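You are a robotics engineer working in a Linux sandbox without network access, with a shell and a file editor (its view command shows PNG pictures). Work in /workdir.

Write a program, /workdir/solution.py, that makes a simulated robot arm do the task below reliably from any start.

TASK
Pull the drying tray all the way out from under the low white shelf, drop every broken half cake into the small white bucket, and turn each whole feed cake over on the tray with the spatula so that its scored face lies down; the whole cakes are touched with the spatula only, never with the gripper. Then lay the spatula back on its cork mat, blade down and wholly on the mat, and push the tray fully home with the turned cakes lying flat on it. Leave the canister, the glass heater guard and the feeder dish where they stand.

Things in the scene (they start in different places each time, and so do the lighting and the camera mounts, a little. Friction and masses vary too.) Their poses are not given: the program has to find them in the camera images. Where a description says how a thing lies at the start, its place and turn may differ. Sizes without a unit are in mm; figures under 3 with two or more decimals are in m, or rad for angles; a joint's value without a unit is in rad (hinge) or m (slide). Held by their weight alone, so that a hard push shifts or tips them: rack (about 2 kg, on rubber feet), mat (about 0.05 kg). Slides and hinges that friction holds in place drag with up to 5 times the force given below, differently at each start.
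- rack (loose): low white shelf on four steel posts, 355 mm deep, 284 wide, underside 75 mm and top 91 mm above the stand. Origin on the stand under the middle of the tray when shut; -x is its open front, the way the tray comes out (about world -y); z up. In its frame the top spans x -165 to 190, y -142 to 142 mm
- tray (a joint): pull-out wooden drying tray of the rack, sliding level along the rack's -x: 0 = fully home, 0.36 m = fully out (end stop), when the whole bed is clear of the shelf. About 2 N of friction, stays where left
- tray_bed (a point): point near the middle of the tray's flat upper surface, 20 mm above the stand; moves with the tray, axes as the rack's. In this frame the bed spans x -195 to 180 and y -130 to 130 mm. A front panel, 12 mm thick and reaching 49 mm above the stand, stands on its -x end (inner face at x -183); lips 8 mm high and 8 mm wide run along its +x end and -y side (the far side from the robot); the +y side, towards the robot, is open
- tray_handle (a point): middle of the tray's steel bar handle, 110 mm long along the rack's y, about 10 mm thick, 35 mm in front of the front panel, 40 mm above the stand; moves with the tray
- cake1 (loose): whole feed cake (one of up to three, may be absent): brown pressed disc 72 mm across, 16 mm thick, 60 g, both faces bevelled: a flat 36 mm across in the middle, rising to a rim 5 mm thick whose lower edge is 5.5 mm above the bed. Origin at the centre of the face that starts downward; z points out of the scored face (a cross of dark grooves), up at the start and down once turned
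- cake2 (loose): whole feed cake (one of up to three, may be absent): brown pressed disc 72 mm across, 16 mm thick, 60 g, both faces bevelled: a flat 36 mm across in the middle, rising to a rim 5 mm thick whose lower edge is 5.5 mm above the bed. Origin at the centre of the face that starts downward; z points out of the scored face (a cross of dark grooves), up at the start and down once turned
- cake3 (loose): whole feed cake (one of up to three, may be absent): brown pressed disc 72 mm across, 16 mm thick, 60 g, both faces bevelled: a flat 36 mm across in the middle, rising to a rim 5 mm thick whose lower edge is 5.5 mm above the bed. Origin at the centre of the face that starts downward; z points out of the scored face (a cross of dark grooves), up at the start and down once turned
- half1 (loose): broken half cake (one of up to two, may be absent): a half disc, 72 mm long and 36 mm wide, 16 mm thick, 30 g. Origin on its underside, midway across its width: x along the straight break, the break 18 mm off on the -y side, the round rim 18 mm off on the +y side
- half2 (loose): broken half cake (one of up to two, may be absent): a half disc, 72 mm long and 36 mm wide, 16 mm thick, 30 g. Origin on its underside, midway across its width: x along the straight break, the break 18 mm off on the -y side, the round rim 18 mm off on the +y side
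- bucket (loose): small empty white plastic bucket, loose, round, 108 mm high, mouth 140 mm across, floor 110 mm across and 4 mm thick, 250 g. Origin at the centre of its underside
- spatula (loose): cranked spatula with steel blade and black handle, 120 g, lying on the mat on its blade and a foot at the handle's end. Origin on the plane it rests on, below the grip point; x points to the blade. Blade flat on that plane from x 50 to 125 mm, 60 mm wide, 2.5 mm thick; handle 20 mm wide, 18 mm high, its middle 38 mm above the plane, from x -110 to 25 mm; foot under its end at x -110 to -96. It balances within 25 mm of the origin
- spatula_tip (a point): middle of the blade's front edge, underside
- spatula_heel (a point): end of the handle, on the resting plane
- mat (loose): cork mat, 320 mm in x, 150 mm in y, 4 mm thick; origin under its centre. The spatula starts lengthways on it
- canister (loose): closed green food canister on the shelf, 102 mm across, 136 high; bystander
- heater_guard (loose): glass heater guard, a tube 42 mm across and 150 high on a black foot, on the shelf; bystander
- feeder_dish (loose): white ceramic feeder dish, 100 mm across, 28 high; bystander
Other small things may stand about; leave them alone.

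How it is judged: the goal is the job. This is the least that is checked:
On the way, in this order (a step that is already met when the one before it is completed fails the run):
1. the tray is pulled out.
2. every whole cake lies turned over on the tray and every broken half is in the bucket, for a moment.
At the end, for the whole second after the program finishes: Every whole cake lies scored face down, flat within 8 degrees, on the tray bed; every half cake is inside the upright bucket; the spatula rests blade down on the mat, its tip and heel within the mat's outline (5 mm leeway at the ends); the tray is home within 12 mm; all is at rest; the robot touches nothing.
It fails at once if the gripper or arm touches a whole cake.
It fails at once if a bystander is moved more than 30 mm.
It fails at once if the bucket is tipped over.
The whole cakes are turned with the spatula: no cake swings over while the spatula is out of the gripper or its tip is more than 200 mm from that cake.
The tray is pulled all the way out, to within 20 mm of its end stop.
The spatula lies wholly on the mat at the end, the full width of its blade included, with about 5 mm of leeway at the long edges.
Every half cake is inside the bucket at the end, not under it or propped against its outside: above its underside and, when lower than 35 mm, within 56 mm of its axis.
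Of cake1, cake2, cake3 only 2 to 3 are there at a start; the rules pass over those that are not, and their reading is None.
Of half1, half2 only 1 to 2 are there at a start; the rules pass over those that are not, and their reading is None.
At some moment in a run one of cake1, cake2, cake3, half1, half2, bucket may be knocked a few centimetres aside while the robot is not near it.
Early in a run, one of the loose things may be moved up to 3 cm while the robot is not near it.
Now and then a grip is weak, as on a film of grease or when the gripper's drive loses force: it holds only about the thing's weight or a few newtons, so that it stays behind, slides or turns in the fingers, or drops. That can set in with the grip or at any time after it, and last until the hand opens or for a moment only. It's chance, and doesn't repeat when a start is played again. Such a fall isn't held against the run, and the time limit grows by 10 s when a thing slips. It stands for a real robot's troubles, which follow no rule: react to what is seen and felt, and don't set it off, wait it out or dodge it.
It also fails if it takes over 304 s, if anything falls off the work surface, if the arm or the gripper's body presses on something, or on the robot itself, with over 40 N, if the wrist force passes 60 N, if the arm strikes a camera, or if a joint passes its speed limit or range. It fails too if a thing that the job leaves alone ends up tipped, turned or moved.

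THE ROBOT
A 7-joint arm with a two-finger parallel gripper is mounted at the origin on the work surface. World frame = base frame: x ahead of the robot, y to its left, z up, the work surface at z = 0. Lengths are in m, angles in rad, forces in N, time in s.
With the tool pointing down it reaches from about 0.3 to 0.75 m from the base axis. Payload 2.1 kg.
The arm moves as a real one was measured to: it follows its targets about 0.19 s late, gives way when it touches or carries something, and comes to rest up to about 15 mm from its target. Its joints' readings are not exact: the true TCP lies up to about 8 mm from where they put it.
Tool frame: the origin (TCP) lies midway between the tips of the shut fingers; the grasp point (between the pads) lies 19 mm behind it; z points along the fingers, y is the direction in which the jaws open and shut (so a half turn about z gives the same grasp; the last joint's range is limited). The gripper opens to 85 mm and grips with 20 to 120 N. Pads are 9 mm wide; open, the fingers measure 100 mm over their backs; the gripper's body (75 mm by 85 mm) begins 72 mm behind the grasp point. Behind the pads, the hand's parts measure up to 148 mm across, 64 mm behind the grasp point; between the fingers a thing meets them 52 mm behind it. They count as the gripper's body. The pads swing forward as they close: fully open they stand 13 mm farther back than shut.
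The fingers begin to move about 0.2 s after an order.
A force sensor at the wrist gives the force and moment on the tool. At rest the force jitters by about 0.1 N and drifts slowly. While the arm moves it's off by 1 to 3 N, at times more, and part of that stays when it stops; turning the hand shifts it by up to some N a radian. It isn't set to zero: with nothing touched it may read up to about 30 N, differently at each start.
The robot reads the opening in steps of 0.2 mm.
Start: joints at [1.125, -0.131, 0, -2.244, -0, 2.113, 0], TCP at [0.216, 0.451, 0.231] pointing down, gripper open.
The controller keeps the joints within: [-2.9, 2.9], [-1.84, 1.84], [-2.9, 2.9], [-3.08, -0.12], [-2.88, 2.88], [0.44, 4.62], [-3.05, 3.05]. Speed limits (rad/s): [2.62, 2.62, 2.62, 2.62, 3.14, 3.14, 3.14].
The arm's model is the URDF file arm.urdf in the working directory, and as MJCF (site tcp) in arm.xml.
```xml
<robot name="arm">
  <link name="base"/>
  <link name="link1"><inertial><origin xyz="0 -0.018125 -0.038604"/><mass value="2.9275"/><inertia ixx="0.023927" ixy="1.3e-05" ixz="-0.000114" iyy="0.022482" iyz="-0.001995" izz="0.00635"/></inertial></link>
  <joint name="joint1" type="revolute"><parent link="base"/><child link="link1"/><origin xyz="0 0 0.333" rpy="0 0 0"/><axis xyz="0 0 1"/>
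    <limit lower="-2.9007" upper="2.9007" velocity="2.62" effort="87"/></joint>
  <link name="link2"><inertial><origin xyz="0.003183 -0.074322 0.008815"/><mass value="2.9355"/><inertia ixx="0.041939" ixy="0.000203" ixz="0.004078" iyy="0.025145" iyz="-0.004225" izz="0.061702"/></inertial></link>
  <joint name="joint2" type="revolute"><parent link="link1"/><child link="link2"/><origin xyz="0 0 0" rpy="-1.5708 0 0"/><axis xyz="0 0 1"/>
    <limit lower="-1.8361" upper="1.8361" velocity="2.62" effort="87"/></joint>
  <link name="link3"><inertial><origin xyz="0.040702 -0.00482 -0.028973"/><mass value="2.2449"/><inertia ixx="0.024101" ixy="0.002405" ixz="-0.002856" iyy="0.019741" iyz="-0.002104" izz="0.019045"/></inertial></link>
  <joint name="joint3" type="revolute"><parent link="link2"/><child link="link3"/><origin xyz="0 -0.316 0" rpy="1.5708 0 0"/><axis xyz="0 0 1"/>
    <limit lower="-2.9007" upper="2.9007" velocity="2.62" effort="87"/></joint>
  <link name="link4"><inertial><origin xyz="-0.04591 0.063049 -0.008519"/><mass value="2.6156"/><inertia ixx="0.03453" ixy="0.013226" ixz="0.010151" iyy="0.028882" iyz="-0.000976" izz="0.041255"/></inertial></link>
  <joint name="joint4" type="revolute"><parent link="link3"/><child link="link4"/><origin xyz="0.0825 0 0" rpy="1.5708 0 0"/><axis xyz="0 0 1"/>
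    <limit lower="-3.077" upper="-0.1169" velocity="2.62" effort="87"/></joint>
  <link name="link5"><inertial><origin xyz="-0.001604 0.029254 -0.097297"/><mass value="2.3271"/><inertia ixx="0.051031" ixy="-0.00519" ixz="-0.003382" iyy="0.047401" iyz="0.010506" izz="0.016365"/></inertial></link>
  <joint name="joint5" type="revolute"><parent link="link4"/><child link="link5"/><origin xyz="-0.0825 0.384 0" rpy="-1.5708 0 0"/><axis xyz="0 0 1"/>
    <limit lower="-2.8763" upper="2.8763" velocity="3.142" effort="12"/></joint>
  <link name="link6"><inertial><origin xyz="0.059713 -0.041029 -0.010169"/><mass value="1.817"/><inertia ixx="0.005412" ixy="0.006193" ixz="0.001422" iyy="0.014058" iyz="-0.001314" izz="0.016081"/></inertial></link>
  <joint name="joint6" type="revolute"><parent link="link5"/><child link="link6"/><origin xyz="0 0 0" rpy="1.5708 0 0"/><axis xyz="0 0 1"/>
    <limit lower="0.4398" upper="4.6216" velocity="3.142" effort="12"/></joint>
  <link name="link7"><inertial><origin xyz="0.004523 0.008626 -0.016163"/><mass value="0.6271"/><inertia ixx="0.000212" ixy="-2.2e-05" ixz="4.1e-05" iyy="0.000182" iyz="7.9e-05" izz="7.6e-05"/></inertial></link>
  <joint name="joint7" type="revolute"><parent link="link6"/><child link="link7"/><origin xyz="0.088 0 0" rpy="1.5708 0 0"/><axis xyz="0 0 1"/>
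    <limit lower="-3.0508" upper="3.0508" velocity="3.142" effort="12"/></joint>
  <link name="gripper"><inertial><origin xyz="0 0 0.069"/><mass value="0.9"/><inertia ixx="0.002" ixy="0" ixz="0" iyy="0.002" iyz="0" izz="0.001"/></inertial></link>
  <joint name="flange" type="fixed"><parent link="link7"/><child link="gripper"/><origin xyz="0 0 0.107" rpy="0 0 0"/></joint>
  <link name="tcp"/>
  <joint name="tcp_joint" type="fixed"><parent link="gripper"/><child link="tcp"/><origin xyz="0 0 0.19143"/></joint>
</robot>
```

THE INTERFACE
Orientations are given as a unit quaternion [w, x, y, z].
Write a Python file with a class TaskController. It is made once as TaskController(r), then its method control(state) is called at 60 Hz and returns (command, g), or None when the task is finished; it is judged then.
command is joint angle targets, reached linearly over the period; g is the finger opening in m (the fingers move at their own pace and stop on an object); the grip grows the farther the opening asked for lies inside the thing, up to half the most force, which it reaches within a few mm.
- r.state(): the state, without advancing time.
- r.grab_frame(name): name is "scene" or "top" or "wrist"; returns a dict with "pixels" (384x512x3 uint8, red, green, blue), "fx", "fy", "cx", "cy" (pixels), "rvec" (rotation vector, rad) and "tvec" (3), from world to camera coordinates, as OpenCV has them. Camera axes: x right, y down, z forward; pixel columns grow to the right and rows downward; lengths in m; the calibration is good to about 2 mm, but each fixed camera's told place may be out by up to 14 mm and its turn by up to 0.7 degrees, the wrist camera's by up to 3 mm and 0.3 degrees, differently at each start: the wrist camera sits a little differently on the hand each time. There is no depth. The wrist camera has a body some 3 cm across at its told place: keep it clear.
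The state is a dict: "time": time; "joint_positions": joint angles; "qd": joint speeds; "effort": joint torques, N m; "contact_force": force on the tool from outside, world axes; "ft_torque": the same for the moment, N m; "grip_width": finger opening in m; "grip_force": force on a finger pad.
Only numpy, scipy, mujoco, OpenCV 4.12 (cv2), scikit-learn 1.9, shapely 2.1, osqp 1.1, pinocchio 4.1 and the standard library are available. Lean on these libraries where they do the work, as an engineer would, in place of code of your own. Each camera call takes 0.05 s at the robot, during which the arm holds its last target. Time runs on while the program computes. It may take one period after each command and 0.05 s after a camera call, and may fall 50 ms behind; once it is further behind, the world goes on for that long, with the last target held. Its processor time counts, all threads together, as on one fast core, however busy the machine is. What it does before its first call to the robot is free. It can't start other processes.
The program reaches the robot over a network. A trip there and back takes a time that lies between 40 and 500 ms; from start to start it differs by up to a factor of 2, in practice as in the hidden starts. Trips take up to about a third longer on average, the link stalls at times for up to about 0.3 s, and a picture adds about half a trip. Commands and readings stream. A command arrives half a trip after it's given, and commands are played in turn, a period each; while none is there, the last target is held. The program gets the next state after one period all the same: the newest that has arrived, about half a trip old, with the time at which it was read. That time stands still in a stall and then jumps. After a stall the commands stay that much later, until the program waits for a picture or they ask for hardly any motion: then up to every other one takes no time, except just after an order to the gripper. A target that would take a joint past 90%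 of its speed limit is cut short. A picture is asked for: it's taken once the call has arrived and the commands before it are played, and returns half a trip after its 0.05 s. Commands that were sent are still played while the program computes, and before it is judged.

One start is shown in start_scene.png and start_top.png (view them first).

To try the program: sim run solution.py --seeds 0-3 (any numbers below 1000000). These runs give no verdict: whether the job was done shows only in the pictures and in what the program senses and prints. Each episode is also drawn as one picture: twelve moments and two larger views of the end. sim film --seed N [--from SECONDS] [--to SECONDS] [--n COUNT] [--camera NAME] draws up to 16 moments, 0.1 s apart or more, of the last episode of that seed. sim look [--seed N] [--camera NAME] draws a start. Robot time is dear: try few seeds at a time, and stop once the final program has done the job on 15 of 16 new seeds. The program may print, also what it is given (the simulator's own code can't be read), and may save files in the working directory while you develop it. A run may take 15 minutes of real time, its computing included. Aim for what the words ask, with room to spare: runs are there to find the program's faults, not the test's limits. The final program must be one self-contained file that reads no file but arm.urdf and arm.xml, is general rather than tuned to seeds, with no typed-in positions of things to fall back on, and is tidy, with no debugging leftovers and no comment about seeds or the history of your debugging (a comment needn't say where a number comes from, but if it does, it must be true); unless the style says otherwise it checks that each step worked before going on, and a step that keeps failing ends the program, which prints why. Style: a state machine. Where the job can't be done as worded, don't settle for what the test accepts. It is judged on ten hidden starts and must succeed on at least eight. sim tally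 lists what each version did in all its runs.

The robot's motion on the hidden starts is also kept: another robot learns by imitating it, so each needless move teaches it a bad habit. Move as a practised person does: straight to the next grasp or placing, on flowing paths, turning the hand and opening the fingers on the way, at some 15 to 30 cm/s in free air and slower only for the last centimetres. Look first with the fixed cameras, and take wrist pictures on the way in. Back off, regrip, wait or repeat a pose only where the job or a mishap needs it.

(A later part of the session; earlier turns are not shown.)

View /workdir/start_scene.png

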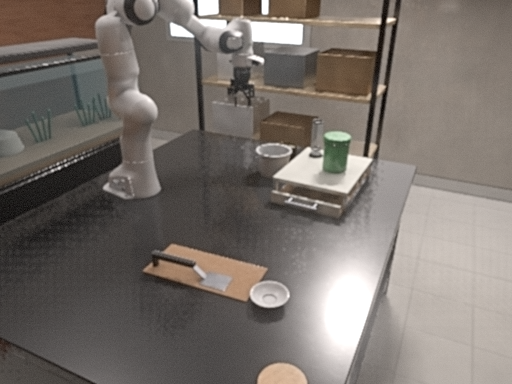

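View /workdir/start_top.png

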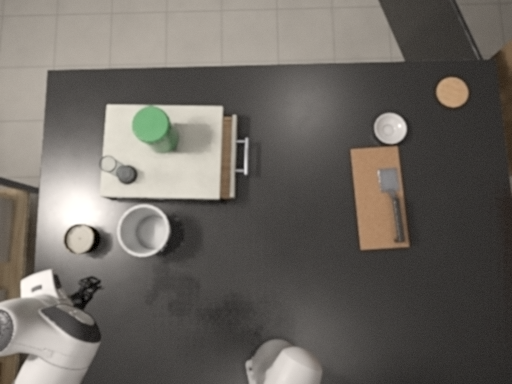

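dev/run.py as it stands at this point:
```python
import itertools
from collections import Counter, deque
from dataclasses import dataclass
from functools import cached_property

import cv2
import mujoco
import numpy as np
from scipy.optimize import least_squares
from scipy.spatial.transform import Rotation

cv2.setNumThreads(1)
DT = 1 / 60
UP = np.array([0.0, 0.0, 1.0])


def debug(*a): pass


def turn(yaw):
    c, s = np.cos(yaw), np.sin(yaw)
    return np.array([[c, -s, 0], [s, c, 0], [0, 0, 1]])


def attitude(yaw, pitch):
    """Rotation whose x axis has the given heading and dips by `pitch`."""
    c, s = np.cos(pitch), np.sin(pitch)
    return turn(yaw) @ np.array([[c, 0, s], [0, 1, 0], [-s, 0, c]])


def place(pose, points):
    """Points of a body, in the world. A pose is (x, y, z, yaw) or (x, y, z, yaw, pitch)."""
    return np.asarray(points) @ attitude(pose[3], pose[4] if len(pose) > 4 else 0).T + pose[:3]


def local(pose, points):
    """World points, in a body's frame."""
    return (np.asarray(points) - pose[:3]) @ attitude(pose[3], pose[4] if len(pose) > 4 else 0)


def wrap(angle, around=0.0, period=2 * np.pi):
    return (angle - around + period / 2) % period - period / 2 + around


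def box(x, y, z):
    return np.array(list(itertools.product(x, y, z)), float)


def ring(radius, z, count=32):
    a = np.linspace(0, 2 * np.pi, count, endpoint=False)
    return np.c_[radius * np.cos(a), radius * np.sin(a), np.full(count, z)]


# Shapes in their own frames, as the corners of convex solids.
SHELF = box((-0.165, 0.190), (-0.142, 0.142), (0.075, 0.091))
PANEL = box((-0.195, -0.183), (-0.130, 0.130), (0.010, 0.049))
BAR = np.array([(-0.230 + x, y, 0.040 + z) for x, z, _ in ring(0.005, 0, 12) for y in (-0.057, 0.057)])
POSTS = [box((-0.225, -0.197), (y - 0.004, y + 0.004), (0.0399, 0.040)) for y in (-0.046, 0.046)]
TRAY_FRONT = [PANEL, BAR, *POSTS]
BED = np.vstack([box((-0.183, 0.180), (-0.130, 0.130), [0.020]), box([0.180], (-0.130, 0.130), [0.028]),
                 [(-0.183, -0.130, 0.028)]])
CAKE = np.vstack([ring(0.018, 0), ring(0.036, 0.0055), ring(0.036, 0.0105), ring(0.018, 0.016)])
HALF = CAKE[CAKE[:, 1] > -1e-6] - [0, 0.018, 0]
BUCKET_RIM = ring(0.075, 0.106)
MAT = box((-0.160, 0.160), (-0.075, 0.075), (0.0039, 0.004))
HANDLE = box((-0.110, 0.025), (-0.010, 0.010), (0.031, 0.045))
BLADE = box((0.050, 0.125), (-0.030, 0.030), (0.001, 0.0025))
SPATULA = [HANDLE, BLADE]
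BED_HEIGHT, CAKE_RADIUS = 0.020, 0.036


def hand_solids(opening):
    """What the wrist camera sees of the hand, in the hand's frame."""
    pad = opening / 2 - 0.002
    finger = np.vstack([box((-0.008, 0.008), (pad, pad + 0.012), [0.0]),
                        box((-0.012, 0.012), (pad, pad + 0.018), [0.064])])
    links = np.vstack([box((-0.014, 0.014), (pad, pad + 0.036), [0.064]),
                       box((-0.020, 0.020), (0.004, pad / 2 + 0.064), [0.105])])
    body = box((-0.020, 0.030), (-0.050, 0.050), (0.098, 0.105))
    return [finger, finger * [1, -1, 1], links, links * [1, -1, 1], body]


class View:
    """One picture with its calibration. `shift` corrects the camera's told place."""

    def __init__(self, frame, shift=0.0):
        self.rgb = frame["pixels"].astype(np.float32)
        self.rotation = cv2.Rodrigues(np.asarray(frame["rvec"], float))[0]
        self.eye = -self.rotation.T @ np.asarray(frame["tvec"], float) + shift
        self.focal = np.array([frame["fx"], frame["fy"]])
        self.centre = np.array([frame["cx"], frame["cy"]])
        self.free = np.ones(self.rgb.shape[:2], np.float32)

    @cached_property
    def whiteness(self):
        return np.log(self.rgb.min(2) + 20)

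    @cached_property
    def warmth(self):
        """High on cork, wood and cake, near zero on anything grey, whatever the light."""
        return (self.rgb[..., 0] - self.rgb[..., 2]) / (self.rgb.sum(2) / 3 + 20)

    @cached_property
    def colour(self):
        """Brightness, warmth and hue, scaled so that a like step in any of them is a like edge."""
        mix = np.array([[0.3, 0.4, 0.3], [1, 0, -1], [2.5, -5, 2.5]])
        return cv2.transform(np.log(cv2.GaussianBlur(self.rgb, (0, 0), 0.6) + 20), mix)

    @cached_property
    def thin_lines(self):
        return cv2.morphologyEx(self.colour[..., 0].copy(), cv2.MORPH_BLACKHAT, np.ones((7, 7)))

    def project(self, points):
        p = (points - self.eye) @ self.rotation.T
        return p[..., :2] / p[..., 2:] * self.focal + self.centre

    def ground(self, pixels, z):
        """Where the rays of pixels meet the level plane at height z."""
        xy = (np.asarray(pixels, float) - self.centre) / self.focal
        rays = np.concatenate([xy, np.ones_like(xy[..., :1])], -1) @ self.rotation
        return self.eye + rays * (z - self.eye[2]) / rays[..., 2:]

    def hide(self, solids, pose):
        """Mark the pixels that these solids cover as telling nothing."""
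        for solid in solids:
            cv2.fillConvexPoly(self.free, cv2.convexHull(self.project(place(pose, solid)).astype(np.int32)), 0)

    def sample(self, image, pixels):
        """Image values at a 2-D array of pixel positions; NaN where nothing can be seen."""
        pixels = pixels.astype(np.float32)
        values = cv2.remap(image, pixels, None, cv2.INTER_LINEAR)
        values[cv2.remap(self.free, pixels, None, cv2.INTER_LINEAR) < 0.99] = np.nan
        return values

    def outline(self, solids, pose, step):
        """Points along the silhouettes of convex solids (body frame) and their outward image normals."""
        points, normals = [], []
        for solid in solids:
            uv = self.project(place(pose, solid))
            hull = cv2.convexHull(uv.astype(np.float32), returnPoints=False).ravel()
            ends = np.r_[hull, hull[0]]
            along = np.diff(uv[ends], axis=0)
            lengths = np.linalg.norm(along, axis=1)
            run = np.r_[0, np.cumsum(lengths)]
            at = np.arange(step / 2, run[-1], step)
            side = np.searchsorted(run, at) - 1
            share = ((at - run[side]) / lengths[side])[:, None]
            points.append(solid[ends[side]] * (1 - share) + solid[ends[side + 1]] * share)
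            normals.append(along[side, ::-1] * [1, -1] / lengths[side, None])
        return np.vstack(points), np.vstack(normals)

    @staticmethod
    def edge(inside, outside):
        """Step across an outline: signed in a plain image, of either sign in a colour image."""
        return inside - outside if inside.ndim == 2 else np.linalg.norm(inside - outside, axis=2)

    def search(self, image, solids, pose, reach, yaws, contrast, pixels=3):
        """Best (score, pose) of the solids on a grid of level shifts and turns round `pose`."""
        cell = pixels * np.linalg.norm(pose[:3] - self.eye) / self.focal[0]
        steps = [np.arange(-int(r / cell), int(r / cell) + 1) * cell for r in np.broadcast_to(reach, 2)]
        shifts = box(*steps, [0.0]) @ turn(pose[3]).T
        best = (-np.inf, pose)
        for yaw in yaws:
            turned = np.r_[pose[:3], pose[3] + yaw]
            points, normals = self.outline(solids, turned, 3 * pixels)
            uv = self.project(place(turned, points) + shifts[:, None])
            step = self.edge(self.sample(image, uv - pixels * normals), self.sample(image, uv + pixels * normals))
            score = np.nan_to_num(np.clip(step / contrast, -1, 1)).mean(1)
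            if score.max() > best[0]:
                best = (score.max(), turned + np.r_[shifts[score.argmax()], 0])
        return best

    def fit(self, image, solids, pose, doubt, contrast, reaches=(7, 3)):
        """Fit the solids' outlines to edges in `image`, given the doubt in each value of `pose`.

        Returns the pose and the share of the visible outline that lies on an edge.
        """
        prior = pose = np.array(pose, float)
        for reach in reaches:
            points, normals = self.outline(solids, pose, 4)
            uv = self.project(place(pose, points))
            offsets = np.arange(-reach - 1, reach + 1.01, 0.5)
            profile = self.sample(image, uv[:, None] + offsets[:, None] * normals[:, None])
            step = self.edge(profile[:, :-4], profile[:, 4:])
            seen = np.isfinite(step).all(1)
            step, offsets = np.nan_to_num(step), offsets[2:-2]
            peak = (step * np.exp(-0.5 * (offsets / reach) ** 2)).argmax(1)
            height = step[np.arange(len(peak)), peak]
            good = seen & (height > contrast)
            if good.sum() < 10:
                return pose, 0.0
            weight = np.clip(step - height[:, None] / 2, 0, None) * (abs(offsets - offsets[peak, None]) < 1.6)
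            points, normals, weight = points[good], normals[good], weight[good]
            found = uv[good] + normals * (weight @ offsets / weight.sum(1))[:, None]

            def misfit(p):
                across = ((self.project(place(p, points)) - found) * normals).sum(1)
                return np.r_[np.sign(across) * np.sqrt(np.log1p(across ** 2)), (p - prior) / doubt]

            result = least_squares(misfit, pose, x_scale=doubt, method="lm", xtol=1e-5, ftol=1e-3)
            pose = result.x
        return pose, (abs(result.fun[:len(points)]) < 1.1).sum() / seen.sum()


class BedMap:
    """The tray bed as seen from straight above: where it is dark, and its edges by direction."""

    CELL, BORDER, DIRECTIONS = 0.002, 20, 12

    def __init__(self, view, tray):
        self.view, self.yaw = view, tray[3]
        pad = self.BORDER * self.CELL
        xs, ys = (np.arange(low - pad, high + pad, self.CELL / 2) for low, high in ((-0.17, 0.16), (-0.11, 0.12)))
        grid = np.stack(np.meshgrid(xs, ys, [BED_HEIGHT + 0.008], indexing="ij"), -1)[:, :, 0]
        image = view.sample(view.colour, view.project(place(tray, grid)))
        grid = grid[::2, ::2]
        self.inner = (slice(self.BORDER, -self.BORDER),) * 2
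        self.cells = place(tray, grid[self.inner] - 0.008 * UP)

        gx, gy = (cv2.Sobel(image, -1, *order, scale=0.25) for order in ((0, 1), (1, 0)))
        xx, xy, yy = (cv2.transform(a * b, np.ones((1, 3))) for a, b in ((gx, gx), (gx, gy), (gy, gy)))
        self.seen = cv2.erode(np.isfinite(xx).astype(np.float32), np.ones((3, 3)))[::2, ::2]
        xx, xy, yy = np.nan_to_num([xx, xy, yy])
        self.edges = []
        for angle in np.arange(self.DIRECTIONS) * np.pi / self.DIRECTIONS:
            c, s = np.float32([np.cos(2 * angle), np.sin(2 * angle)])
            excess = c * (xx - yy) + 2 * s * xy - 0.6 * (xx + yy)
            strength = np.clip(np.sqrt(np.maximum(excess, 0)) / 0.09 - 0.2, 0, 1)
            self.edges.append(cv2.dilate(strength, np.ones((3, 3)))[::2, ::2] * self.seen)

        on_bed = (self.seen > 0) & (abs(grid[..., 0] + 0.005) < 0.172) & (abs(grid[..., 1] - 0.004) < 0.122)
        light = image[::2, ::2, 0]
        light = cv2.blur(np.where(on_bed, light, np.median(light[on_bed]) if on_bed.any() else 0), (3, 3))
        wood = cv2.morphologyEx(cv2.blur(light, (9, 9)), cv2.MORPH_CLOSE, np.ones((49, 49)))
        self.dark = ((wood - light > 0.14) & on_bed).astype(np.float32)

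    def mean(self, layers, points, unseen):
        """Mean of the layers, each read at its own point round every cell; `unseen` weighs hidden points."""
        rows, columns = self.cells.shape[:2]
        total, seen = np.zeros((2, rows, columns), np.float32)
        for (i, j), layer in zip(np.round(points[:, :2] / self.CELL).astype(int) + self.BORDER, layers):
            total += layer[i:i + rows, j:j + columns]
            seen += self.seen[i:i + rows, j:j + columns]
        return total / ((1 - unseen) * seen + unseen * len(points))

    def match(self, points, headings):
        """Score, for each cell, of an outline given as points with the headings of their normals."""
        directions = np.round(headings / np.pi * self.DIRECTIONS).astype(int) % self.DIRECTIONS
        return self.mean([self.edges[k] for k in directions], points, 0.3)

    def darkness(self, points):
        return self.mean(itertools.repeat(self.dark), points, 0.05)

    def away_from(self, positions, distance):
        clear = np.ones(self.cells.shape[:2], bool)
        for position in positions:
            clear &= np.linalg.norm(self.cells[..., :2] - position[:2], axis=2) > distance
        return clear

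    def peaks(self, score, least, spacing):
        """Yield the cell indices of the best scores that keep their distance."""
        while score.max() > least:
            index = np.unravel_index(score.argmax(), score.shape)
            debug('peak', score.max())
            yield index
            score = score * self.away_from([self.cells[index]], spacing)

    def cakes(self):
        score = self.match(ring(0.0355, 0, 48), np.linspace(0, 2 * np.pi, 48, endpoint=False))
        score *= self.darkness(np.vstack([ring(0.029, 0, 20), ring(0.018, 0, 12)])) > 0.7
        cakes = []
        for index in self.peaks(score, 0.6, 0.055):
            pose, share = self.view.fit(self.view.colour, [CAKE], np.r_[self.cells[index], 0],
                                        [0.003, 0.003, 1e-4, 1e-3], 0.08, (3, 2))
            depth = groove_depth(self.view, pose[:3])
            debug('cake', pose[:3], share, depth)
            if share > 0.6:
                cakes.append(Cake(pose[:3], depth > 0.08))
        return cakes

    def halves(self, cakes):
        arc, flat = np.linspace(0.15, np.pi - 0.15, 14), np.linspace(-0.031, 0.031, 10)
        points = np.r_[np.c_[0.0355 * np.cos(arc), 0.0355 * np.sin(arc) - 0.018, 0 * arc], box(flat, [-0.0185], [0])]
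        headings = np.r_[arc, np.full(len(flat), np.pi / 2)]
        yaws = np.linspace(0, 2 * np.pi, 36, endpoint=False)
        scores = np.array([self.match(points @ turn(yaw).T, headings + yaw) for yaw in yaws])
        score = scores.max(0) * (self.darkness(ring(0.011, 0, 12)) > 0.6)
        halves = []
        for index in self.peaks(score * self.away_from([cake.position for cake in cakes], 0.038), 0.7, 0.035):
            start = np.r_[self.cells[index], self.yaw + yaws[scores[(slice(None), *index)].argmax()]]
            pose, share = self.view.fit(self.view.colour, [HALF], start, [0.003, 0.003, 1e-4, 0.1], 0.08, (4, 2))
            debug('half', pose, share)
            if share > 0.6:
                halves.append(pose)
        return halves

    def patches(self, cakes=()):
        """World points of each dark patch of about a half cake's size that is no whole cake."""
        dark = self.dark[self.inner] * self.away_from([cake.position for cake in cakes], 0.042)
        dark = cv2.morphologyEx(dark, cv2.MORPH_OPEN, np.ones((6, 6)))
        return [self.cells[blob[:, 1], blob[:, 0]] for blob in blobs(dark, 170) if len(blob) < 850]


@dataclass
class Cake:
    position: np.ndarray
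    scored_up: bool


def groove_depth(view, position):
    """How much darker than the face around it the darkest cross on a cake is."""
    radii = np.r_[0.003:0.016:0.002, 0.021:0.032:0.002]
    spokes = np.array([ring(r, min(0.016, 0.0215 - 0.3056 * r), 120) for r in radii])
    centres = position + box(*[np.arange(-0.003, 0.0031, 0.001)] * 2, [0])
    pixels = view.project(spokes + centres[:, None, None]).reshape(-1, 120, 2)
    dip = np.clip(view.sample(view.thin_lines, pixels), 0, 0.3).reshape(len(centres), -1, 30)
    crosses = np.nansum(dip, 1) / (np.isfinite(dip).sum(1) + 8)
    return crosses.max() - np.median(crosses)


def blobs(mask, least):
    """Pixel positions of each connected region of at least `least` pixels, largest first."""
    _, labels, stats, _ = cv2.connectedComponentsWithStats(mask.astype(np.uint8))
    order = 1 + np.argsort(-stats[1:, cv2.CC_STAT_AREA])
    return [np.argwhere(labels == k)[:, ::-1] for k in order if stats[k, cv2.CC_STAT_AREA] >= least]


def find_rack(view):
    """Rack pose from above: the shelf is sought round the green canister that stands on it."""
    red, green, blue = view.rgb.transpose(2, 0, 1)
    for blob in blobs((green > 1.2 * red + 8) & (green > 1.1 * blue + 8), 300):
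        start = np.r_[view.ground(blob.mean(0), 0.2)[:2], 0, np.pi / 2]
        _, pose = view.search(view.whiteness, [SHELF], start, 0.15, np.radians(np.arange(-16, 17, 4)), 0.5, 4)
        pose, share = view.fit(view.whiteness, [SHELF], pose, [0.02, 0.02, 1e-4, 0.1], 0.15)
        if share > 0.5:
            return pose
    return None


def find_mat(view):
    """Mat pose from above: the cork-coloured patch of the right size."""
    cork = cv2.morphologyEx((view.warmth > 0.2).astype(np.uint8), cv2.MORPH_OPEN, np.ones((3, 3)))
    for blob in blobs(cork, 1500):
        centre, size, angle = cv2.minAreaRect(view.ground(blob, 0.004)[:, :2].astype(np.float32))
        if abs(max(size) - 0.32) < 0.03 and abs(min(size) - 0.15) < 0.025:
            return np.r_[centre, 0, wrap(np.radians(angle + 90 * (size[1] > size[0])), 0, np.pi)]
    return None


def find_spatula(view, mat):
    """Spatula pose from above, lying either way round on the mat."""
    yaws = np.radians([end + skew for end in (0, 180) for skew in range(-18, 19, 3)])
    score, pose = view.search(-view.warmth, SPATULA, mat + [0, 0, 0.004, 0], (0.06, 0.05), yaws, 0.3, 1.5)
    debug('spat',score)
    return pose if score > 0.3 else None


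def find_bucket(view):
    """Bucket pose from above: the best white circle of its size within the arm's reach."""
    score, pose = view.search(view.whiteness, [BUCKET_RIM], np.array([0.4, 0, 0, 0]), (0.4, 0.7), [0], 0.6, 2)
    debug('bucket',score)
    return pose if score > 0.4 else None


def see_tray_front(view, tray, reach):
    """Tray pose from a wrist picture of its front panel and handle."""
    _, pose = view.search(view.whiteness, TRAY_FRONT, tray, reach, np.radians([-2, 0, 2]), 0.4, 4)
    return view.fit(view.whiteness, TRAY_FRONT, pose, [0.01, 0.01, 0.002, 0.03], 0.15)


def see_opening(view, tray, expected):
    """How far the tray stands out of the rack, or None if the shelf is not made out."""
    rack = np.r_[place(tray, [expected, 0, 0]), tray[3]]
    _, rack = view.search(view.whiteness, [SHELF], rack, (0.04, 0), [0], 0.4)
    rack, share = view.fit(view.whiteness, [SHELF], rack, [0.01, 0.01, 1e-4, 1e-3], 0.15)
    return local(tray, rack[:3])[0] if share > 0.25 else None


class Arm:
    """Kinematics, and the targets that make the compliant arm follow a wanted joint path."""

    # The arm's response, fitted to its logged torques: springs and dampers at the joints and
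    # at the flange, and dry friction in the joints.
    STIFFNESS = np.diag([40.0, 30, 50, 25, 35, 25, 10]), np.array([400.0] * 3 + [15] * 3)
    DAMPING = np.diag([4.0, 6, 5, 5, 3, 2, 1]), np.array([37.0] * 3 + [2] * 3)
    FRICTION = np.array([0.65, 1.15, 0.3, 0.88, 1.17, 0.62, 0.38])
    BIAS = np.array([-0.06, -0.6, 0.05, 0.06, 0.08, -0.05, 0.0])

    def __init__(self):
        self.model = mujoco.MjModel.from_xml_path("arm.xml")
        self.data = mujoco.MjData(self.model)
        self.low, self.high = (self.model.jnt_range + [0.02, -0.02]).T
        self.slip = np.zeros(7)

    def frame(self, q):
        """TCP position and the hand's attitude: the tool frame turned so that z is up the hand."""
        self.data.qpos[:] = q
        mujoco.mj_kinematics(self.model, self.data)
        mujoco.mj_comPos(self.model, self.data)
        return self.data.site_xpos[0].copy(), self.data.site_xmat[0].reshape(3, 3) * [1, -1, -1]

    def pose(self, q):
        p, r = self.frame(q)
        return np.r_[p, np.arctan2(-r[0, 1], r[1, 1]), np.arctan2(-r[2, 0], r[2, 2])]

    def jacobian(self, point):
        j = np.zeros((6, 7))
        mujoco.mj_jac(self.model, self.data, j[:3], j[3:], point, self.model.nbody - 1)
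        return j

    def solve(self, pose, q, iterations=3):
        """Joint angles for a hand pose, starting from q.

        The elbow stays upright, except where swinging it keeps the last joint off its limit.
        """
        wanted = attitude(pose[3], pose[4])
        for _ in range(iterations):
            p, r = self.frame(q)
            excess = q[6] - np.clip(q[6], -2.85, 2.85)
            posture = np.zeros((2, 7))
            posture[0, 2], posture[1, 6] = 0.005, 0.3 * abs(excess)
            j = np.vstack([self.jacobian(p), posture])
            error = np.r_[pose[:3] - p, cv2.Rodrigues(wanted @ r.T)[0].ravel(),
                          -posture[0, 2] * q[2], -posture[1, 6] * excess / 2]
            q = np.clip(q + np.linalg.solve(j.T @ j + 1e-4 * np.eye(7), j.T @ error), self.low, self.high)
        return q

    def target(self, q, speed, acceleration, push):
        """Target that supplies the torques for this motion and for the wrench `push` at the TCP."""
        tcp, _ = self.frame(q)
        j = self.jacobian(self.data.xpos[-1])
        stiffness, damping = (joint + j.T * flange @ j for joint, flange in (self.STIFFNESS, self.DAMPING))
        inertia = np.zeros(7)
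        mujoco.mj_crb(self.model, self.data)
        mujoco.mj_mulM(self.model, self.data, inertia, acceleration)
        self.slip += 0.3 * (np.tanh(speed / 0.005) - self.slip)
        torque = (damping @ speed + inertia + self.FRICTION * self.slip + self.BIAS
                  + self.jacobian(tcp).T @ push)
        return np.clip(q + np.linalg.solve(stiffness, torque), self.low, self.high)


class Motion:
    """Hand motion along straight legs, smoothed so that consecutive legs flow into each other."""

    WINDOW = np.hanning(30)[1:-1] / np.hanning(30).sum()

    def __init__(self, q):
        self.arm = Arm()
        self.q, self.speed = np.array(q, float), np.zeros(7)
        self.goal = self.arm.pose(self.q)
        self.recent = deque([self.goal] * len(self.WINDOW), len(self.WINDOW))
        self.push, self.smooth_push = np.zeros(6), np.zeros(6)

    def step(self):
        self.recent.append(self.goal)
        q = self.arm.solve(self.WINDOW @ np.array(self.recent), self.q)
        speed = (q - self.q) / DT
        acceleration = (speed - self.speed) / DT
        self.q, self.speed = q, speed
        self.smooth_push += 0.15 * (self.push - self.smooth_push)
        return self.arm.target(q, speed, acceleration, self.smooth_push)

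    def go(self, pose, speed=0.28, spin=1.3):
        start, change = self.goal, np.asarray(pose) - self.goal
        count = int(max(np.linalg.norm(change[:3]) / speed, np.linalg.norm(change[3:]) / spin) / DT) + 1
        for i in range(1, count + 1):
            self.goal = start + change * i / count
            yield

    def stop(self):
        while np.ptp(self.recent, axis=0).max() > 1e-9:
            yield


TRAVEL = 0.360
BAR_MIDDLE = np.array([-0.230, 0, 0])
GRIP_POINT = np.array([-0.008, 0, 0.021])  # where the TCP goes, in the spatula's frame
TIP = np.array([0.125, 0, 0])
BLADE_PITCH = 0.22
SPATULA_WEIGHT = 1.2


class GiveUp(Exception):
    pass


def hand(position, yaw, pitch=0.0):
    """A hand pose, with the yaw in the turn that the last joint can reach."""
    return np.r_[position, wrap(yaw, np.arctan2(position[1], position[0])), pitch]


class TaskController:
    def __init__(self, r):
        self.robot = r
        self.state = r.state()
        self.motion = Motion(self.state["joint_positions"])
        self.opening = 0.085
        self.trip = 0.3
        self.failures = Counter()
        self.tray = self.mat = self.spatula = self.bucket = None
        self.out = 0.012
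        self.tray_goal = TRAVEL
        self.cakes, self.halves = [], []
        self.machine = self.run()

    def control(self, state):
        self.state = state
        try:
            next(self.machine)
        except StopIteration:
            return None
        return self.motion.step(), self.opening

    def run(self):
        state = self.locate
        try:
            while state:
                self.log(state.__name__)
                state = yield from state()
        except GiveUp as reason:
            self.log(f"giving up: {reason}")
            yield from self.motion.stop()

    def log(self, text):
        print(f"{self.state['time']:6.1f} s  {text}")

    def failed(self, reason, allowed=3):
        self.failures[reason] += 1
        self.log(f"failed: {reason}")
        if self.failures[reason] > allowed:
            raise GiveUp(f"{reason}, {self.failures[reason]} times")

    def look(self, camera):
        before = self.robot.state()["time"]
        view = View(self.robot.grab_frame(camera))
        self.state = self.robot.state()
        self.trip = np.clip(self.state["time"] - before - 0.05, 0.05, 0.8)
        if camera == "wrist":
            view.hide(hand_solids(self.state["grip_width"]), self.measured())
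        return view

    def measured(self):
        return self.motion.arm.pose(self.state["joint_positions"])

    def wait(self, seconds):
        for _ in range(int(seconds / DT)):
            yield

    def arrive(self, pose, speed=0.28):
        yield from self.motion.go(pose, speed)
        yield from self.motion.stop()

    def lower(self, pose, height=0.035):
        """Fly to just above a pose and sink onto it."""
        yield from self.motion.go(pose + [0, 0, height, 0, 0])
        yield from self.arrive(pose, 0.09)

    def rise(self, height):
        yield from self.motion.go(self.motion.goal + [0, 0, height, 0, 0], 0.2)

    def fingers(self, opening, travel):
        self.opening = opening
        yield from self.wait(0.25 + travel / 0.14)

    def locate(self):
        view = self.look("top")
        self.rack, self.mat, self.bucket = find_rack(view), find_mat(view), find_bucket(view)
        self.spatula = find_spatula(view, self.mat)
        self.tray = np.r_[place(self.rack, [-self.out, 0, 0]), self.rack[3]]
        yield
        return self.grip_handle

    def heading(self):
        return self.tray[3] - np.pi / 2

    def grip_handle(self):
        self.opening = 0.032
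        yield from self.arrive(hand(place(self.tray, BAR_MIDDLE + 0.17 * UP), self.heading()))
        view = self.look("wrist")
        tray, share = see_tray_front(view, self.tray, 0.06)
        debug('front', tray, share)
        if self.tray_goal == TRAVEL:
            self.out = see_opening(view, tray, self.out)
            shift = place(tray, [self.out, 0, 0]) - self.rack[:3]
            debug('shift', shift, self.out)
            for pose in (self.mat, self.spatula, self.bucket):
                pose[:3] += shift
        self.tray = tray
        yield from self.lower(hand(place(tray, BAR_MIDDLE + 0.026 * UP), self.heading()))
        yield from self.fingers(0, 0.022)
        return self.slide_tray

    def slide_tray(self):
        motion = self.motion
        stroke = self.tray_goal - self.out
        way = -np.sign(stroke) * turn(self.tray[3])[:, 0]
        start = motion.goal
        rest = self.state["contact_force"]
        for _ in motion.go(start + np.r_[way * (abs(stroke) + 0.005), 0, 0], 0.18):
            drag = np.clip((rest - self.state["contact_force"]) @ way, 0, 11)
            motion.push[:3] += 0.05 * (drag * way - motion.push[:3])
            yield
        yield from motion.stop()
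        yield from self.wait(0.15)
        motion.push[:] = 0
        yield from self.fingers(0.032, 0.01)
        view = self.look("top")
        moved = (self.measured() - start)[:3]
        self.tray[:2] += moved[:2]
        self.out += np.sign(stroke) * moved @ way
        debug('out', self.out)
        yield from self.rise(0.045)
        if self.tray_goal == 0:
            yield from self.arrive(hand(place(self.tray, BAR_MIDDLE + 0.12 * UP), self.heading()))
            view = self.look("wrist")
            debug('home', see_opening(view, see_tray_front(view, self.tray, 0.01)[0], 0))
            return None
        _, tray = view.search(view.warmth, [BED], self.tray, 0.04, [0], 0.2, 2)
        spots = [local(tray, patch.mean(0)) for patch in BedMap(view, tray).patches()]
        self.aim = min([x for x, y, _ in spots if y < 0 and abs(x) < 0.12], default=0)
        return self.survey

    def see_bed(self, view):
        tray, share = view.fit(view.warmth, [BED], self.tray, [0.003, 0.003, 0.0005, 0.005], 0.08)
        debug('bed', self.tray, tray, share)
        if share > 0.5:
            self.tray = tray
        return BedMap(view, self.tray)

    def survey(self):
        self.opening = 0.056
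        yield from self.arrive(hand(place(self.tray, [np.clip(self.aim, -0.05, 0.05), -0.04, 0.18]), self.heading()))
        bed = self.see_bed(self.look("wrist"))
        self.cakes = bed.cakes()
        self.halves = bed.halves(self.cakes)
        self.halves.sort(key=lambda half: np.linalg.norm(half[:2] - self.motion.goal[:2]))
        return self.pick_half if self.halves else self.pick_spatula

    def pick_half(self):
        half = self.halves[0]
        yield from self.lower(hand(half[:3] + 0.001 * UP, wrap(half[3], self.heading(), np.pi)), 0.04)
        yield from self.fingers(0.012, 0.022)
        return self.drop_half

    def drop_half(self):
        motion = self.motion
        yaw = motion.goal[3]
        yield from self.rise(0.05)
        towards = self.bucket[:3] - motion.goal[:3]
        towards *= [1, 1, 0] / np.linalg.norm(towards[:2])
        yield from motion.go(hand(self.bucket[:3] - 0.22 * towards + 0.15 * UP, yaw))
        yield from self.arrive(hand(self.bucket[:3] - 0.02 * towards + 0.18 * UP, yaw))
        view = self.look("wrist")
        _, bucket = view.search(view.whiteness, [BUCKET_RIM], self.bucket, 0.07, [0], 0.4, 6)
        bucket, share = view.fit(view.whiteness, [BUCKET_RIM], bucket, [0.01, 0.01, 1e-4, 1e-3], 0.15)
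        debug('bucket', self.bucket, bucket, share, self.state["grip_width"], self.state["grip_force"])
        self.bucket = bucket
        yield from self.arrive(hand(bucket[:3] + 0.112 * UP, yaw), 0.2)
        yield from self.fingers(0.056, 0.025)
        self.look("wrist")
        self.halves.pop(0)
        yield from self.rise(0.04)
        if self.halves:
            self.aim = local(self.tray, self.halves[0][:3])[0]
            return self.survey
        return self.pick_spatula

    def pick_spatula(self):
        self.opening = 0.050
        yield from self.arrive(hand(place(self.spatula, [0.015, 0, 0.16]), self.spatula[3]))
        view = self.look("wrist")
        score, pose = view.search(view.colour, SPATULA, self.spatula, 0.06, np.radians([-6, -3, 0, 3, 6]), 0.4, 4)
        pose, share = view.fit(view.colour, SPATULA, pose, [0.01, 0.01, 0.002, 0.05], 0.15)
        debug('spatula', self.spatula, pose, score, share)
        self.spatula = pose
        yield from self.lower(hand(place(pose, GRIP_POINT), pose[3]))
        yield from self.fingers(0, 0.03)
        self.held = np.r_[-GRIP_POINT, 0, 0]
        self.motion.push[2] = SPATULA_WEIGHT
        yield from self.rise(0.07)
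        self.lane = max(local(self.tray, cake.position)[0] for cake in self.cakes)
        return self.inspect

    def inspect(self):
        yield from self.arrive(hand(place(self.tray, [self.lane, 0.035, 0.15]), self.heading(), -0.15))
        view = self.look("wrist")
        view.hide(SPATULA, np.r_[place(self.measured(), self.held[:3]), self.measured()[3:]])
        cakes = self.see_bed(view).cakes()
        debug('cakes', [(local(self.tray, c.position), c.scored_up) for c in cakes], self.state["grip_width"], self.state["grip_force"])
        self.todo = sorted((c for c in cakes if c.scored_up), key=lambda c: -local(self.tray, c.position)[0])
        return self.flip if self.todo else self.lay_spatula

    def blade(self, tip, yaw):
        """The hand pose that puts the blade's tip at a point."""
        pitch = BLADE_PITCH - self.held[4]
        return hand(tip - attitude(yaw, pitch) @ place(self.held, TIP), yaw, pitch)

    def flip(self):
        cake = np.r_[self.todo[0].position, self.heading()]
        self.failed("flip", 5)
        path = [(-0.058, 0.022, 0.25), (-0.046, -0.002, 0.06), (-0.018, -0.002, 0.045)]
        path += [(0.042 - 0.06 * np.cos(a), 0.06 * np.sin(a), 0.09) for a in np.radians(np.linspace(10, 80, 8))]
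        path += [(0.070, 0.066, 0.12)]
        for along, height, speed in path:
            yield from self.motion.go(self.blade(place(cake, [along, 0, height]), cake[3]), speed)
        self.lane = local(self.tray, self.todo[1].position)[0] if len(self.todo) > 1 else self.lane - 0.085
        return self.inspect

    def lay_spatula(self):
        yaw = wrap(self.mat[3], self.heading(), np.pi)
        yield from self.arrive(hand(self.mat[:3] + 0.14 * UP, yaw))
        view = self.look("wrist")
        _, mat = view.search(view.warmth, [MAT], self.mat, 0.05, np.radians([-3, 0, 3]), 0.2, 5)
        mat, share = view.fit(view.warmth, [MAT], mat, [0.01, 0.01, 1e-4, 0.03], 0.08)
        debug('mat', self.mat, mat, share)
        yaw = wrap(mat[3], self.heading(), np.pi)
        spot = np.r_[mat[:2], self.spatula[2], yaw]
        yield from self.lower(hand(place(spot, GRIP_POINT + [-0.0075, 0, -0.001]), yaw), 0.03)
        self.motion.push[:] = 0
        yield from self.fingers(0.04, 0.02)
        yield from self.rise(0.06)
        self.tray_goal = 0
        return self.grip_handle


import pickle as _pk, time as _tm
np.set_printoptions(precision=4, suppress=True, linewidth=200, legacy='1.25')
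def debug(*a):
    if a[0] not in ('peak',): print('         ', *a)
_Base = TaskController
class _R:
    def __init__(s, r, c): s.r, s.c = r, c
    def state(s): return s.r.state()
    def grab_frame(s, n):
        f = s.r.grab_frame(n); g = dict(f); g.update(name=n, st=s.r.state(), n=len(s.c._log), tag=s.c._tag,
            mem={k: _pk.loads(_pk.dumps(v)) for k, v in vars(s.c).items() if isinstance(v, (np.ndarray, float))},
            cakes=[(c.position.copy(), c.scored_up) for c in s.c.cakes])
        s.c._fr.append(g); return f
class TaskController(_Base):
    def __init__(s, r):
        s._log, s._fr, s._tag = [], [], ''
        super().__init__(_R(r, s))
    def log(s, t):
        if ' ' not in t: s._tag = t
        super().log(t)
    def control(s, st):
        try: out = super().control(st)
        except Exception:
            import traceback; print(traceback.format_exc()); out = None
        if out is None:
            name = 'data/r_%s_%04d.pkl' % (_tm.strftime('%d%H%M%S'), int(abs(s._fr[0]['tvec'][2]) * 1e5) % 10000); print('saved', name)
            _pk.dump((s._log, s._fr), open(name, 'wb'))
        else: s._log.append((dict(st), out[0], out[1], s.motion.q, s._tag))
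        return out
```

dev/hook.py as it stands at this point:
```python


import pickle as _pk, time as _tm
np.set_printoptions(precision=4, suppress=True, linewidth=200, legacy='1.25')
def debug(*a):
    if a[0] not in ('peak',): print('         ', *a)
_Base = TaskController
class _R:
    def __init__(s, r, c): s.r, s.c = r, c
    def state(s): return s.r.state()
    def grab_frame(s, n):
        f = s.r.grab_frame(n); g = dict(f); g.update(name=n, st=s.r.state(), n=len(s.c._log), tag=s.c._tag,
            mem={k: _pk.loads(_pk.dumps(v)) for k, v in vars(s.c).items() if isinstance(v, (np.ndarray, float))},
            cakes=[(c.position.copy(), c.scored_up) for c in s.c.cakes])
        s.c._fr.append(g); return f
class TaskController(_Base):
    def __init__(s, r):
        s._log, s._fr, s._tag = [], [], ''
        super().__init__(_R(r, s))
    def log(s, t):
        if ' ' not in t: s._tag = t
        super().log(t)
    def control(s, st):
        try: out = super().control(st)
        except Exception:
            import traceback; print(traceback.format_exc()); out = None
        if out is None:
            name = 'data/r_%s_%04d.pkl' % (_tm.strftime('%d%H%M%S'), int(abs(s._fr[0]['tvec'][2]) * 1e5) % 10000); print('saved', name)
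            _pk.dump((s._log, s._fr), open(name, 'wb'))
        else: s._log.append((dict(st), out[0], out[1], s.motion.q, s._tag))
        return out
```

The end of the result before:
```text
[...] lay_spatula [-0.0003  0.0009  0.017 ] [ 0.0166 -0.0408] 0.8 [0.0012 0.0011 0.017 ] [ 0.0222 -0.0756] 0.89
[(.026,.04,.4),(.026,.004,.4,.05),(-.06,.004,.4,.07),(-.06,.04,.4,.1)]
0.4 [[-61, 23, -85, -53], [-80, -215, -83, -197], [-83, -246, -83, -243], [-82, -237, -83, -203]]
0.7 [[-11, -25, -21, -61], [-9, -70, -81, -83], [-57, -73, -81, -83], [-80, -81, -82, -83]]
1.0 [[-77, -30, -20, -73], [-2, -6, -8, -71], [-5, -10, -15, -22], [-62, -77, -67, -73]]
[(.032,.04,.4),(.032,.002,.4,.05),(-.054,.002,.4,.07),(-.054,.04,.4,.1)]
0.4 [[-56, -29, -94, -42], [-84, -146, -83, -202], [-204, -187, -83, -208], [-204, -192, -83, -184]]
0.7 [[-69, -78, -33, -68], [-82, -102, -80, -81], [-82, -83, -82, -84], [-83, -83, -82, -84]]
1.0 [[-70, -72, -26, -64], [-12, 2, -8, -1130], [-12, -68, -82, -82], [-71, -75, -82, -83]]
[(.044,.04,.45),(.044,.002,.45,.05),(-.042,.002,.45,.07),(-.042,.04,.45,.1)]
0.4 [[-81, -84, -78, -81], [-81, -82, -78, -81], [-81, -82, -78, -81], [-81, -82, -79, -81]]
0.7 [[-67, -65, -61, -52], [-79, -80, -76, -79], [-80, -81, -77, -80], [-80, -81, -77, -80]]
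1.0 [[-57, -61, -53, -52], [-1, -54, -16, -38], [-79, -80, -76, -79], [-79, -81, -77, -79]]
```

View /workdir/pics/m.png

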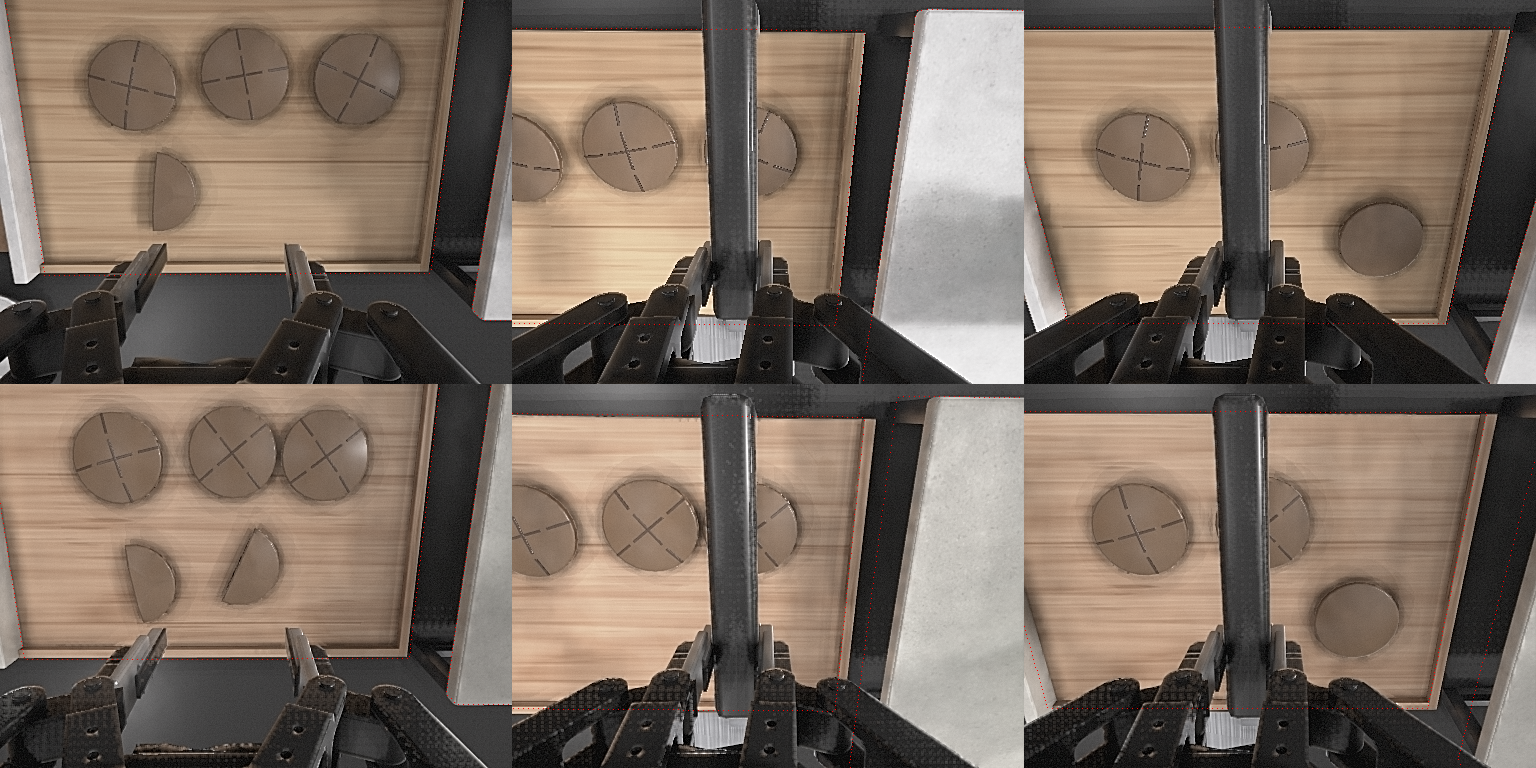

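```bash
cd /workdir; cat > solution.py <<'E'
"""Turn the feed cakes on the drying tray.

The job is a state machine (TaskController). Each state is a generator that yields once per control
period and returns the next state:

    locate -> grip_handle -> pull_tray -> (survey -> pick_half -> drop_half)*
           -> pick_spatula -> inspect -> (flip -> inspect)* -> lay_spatula
           -> grip_handle -> push_tray

seek_half, seek_spatula and draw_back put mishaps right. The top camera gives rough places, and a
wrist picture on the way in gives each place in the arm's own coordinates. A cake is turned by
sliding the blade's tip under its near rim and swinging it over its far rim.

A pose is (x, y, z, yaw) or (x, y, z, yaw, pitch); a positive pitch dips the x axis.
"""
import itertools
from collections import Counter, deque
from dataclasses import dataclass
from functools import cached_property

import cv2
import mujoco
import numpy as np
from scipy.optimize import least_squares, linear_sum_assignment
from scipy.spatial.distance import cdist

cv2.setNumThreads(1)
DT = 1 / 60
UP = np.array([0.0, 0.0, 1.0])


# ---------------------------------------------------------------- geometry

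def attitude(yaw, pitch=0.0):
    cy, sy, cp, sp = np.cos(yaw), np.sin(yaw), np.cos(pitch), np.sin(pitch)
    return np.array([[cy * cp, -sy, cy * sp], [sy * cp, cy, sy * sp], [-sp, 0, cp]])


def place(pose, points):
    """Points of a body, in the world."""
    return np.asarray(points) @ attitude(*pose[3:]).T + pose[:3]


def local(pose, points):
    """World points, in a body's frame."""
    return (np.asarray(points) - pose[:3]) @ attitude(*pose[3:])


def shifted(pose, offset):
    """A pose moved by an offset given in its own frame."""
    return np.r_[place(pose, offset), pose[3:]]


def wrap(angle, around=0.0, period=2 * np.pi):
    return (angle - around + period / 2) % period - period / 2 + around


def box(x, y, z):
    return np.array(list(itertools.product(x, y, z)), float)


def ring(radius, z, count=32):
    a = np.linspace(0, 2 * np.pi, count, endpoint=False)
    return np.c_[radius * np.cos(a), radius * np.sin(a), np.full(count, z)]


def inset(points, area):
    """How far each point lies inside a rectangle ((x0, y0), (x1, y1)); negative outside."""
    xy = np.asarray(points)[..., :2]
    return np.minimum(xy - area[0], area[1] - xy).min(-1)


def gap(points, centres, radius):
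    """Least level distance from the points to discs round the centres."""
    if not len(centres):
        return np.inf
    return cdist(np.asarray(points)[:, :2], np.asarray(centres)[:, :2]).min() - radius


# Shapes in their own frames, as the corners of convex solids. The tray's frame is the rack's,
# moved along with the tray.
SHELF = box((-0.165, 0.190), (-0.142, 0.142), (0.075, 0.091))
PANEL = box((-0.195, -0.183), (-0.130, 0.130), (0.010, 0.049))
BAR = np.array([(-0.230 + x, y, 0.040 + z) for x, z, _ in ring(0.005, 0, 12) for y in (-0.057, 0.057)])
POSTS = [box((-0.225, -0.197), (y - 0.004, y + 0.004), (0.0399, 0.040)) for y in (-0.046, 0.046)]
TRAY_FRONT = [PANEL, BAR, *POSTS]
BED = np.vstack([box((-0.183, 0.180), (-0.130, 0.130), [0.020]),
                 [(0.180, 0.130, 0.028), (0.180, -0.130, 0.028), (-0.183, -0.130, 0.028)]])
CAKE = np.vstack([ring(0.018, 0), ring(0.036, 0.0055), ring(0.036, 0.0105), ring(0.018, 0.016)])
HALF = CAKE[CAKE[:, 1] > -1e-6] - [0, 0.018, 0]
BUCKET_RIM = ring(0.075, 0.106)
MAT = box((-0.160, 0.160), (-0.075, 0.075), (0.0039, 0.004))
HANDLE = box((-0.110, 0.025), (-0.0095, 0.0095), (0.032, 0.044))
BLADE = box((0.050, 0.125), (-0.030, 0.030), (0.001, 0.0025))
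SPATULA = [HANDLE, BLADE]
SPATULA_SOLE = np.array([(0.125, -0.03, 0), (0.125, 0.03, 0), (0.05, -0.03, 0), (0.05, 0.03, 0), (-0.11, 0, 0)])

BED_AREA = np.array([(-0.183, -0.122), (0.172, 0.130)])  # inside the panel and the lips
SHELF_AREA = np.array([(-0.165, -0.142), (0.190, 0.142)])
MAT_AREA = np.array([(-0.160, -0.075), (0.160, 0.075)])
BED_HEIGHT, SHELF_HEIGHT, MAT_HEIGHT = 0.020, 0.091, 0.004
BAR_X, TRAVEL = -0.230, 0.360
CAKE_RADIUS = 0.036
TIP = np.array([0.125, 0, 0])
GRIP_POINT = np.array([-0.008, 0, 0.023])  # where the TCP goes, in the spatula's frame
GRIP_AXIS = np.array([-0.008, 0, 0.038])  # what the spatula turns about if it slips


def hand_solids(opening):
    """What the wrist camera sees of the hand, in the hand's frame."""
    pad = opening / 2 - 0.002
    finger = np.vstack([box((-0.008, 0.008), (pad, pad + 0.012), [0.0]),
                        box((-0.012, 0.012), (pad, pad + 0.018), [0.064])])
    links = np.vstack([box((-0.014, 0.014), (pad, pad + 0.036), [0.064]),
                       box((-0.020, 0.020), (0.004, pad / 2 + 0.064), [0.105])])
    body = box((-0.020, 0.030), (-0.050, 0.050), (0.098, 0.105))
    return [finger, finger * [1, -1, 1], links, links * [1, -1, 1], body]


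# ---------------------------------------------------------------- seeing

class View:
    """One picture with its calibration."""

    def __init__(self, frame):
        self.rgb = frame["pixels"].astype(np.float32)
        self.rotation = cv2.Rodrigues(np.asarray(frame["rvec"], float))[0]
        self.eye = -self.rotation.T @ np.asarray(frame["tvec"], float)
        self.focal = np.array([frame["fx"], frame["fy"]])
        self.centre = np.array([frame["cx"], frame["cy"]])
        self.free = np.ones(self.rgb.shape[:2], np.float32)

    @cached_property
    def whiteness(self):
        return np.log(self.rgb.min(2) + 20)

    @cached_property
    def warmth(self):
        """High on cork, wood and cake, near zero on anything grey, whatever the light."""
        return (self.rgb[..., 0] - self.rgb[..., 2]) / (self.rgb.sum(2) / 3 + 20)

    @cached_property
    def colour(self):
        """Brightness, warmth and hue, scaled so that a like step in any of them is a like edge."""
        mix = np.array([[0.3, 0.4, 0.3], [1, 0, -1], [2.5, -5, 2.5]])
        return cv2.transform(np.log(cv2.GaussianBlur(self.rgb, (0, 0), 0.6) + 20), mix)

    @cached_property
    def thin_lines(self):
        return cv2.morphologyEx(self.colour[..., 0].copy(), cv2.MORPH_BLACKHAT, np.ones((7, 7)))

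    def project(self, points):
        p = (points - self.eye) @ self.rotation.T
        return p[..., :2] / p[..., 2:] * self.focal + self.centre

    def ground(self, pixels, z):
        """Where the rays of pixels meet the level plane at height z."""
        xy = (np.asarray(pixels, float) - self.centre) / self.focal
        rays = np.concatenate([xy, np.ones_like(xy[..., :1])], -1) @ self.rotation
        return self.eye + rays * (z - self.eye[2]) / rays[..., 2:]

    def cover(self, solids, pose):
        """Mask of the pixels that convex solids cover."""
        mask = np.zeros(self.free.shape, np.uint8)
        for solid in solids:
            cv2.fillConvexPoly(mask, cv2.convexHull(self.project(place(pose, solid)).astype(np.int32)), 1)
        return mask

    def hide(self, solids, pose):
        """Mark the pixels that these solids cover as telling nothing."""
        self.free[cv2.dilate(self.cover(solids, pose), np.ones((3, 3))) > 0] = 0

    def sample(self, image, pixels):
        """Image values at a 2-D array of pixel positions; NaN where nothing can be seen."""
        pixels = pixels.astype(np.float32)
        values = cv2.remap(image, pixels, None, cv2.INTER_LINEAR)
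        values[cv2.remap(self.free, pixels, None, cv2.INTER_LINEAR) < 0.99] = np.nan
        return values

    def share_seen(self, points):
        return np.isfinite(self.sample(self.free, self.project(points)[None])).mean()

    def outline(self, solids, pose, step):
        """Points along the silhouettes of convex solids (body frame), and their outward image normals."""
        points, normals = [], []
        for solid in solids:
            uv = self.project(place(pose, solid))
            hull = cv2.convexHull(uv.astype(np.float32), returnPoints=False).ravel()
            ends = np.r_[hull, hull[0]]
            along = np.diff(uv[ends], axis=0)
            lengths = np.linalg.norm(along, axis=1)
            run = np.r_[0, np.cumsum(lengths)]
            at = np.arange(step / 2, run[-1], step)
            side = np.searchsorted(run, at) - 1
            share = ((at - run[side]) / lengths[side])[:, None]
            points.append(solid[ends[side]] * (1 - share) + solid[ends[side + 1]] * share)
            normals.append(along[side, ::-1] * [1, -1] / lengths[side, None])
        return np.vstack(points), np.vstack(normals)

    @staticmethod
    def edge(inside, outside):
        """Step across an outline: signed in a plain image, of either sign in a colour image."""
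        return inside - outside if inside.ndim == 2 else np.linalg.norm(inside - outside, axis=2)

    def search(self, image, solids, pose, reach, turns, contrast, pixels):
        """Best (score, pose) of the solids on a grid of level shifts and turns (degrees) round `pose`."""
        cell = pixels * np.linalg.norm(pose[:3] - self.eye) / self.focal[0]
        steps = [np.arange(-int(r / cell), int(r / cell) + 1) * cell for r in np.broadcast_to(reach, 2)]
        shifts = box(*steps, [0.0]) @ attitude(pose[3]).T
        tie_break = 0.01 * np.linalg.norm(shifts, axis=1) / (np.max(reach) + cell)
        best = (-np.inf, pose)
        for angle in np.radians(turns):
            turned = np.r_[pose[:3], pose[3] + angle, pose[4:]]
            points, normals = self.outline(solids, turned, 3 * pixels)
            uv = self.project(place(turned, points) + shifts[:, None])
            step = self.edge(self.sample(image, uv - pixels * normals), self.sample(image, uv + pixels * normals))
            score = np.nan_to_num(np.clip(step / contrast, -1, 1)).mean(1) - tie_break
            if score.max() > best[0]:
                best = (score.max(), np.r_[turned[:3] + shifts[score.argmax()], turned[3:]])
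        return best

    def fit(self, image, solids, pose, doubt, contrast, reaches=(7, 3)):
        """Fit the solids' outlines to edges in `image`, given the doubt in each value of `pose`.

        Returns the pose and the share of the visible outline that lies on an edge.
        """
        prior = pose = np.array(pose, float)
        for reach in reaches:
            points, normals = self.outline(solids, pose, 4)
            uv = self.project(place(pose, points))
            offsets = np.arange(-reach - 1, reach + 1.01, 0.5)
            profile = self.sample(image, uv[:, None] + offsets[:, None] * normals[:, None])
            step = self.edge(profile[:, :-4], profile[:, 4:])
            seen = np.isfinite(step).all(1)
            step, offsets = np.nan_to_num(step), offsets[2:-2]
            peak = (step * np.exp(-0.5 * (offsets / reach) ** 2)).argmax(1)
            height = step[np.arange(len(peak)), peak]
            good = seen & (height > contrast)
            if good.sum() < 10:
                return prior, 0.0
            weight = np.clip(step - height[:, None] / 2, 0, None) * (abs(offsets - offsets[peak, None]) < 1.6)
            points, normals, weight = points[good], normals[good], weight[good]
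            found = uv[good] + normals * (weight @ offsets / weight.sum(1))[:, None]

            def misfit(p):
                across = ((self.project(place(p, points)) - found) * normals).sum(1)
                return np.r_[np.sign(across) * np.sqrt(np.log1p(across ** 2)), (p - prior) / doubt]

            result = least_squares(misfit, pose, x_scale=doubt, method="lm", xtol=1e-5, ftol=1e-3)
            pose = result.x
        return pose, (abs(result.fun[:len(points)]) < 1.1).sum() / seen.sum()


def blobs(mask, least):
    """Pixel positions of each connected region of at least `least` pixels, largest first."""
    _, labels, stats, _ = cv2.connectedComponentsWithStats(mask.astype(np.uint8))
    order = 1 + np.argsort(-stats[1:, cv2.CC_STAT_AREA])
    return [np.argwhere(labels == k)[:, ::-1] for k in order if stats[k, cv2.CC_STAT_AREA] >= least]


def rectangle(points, z):
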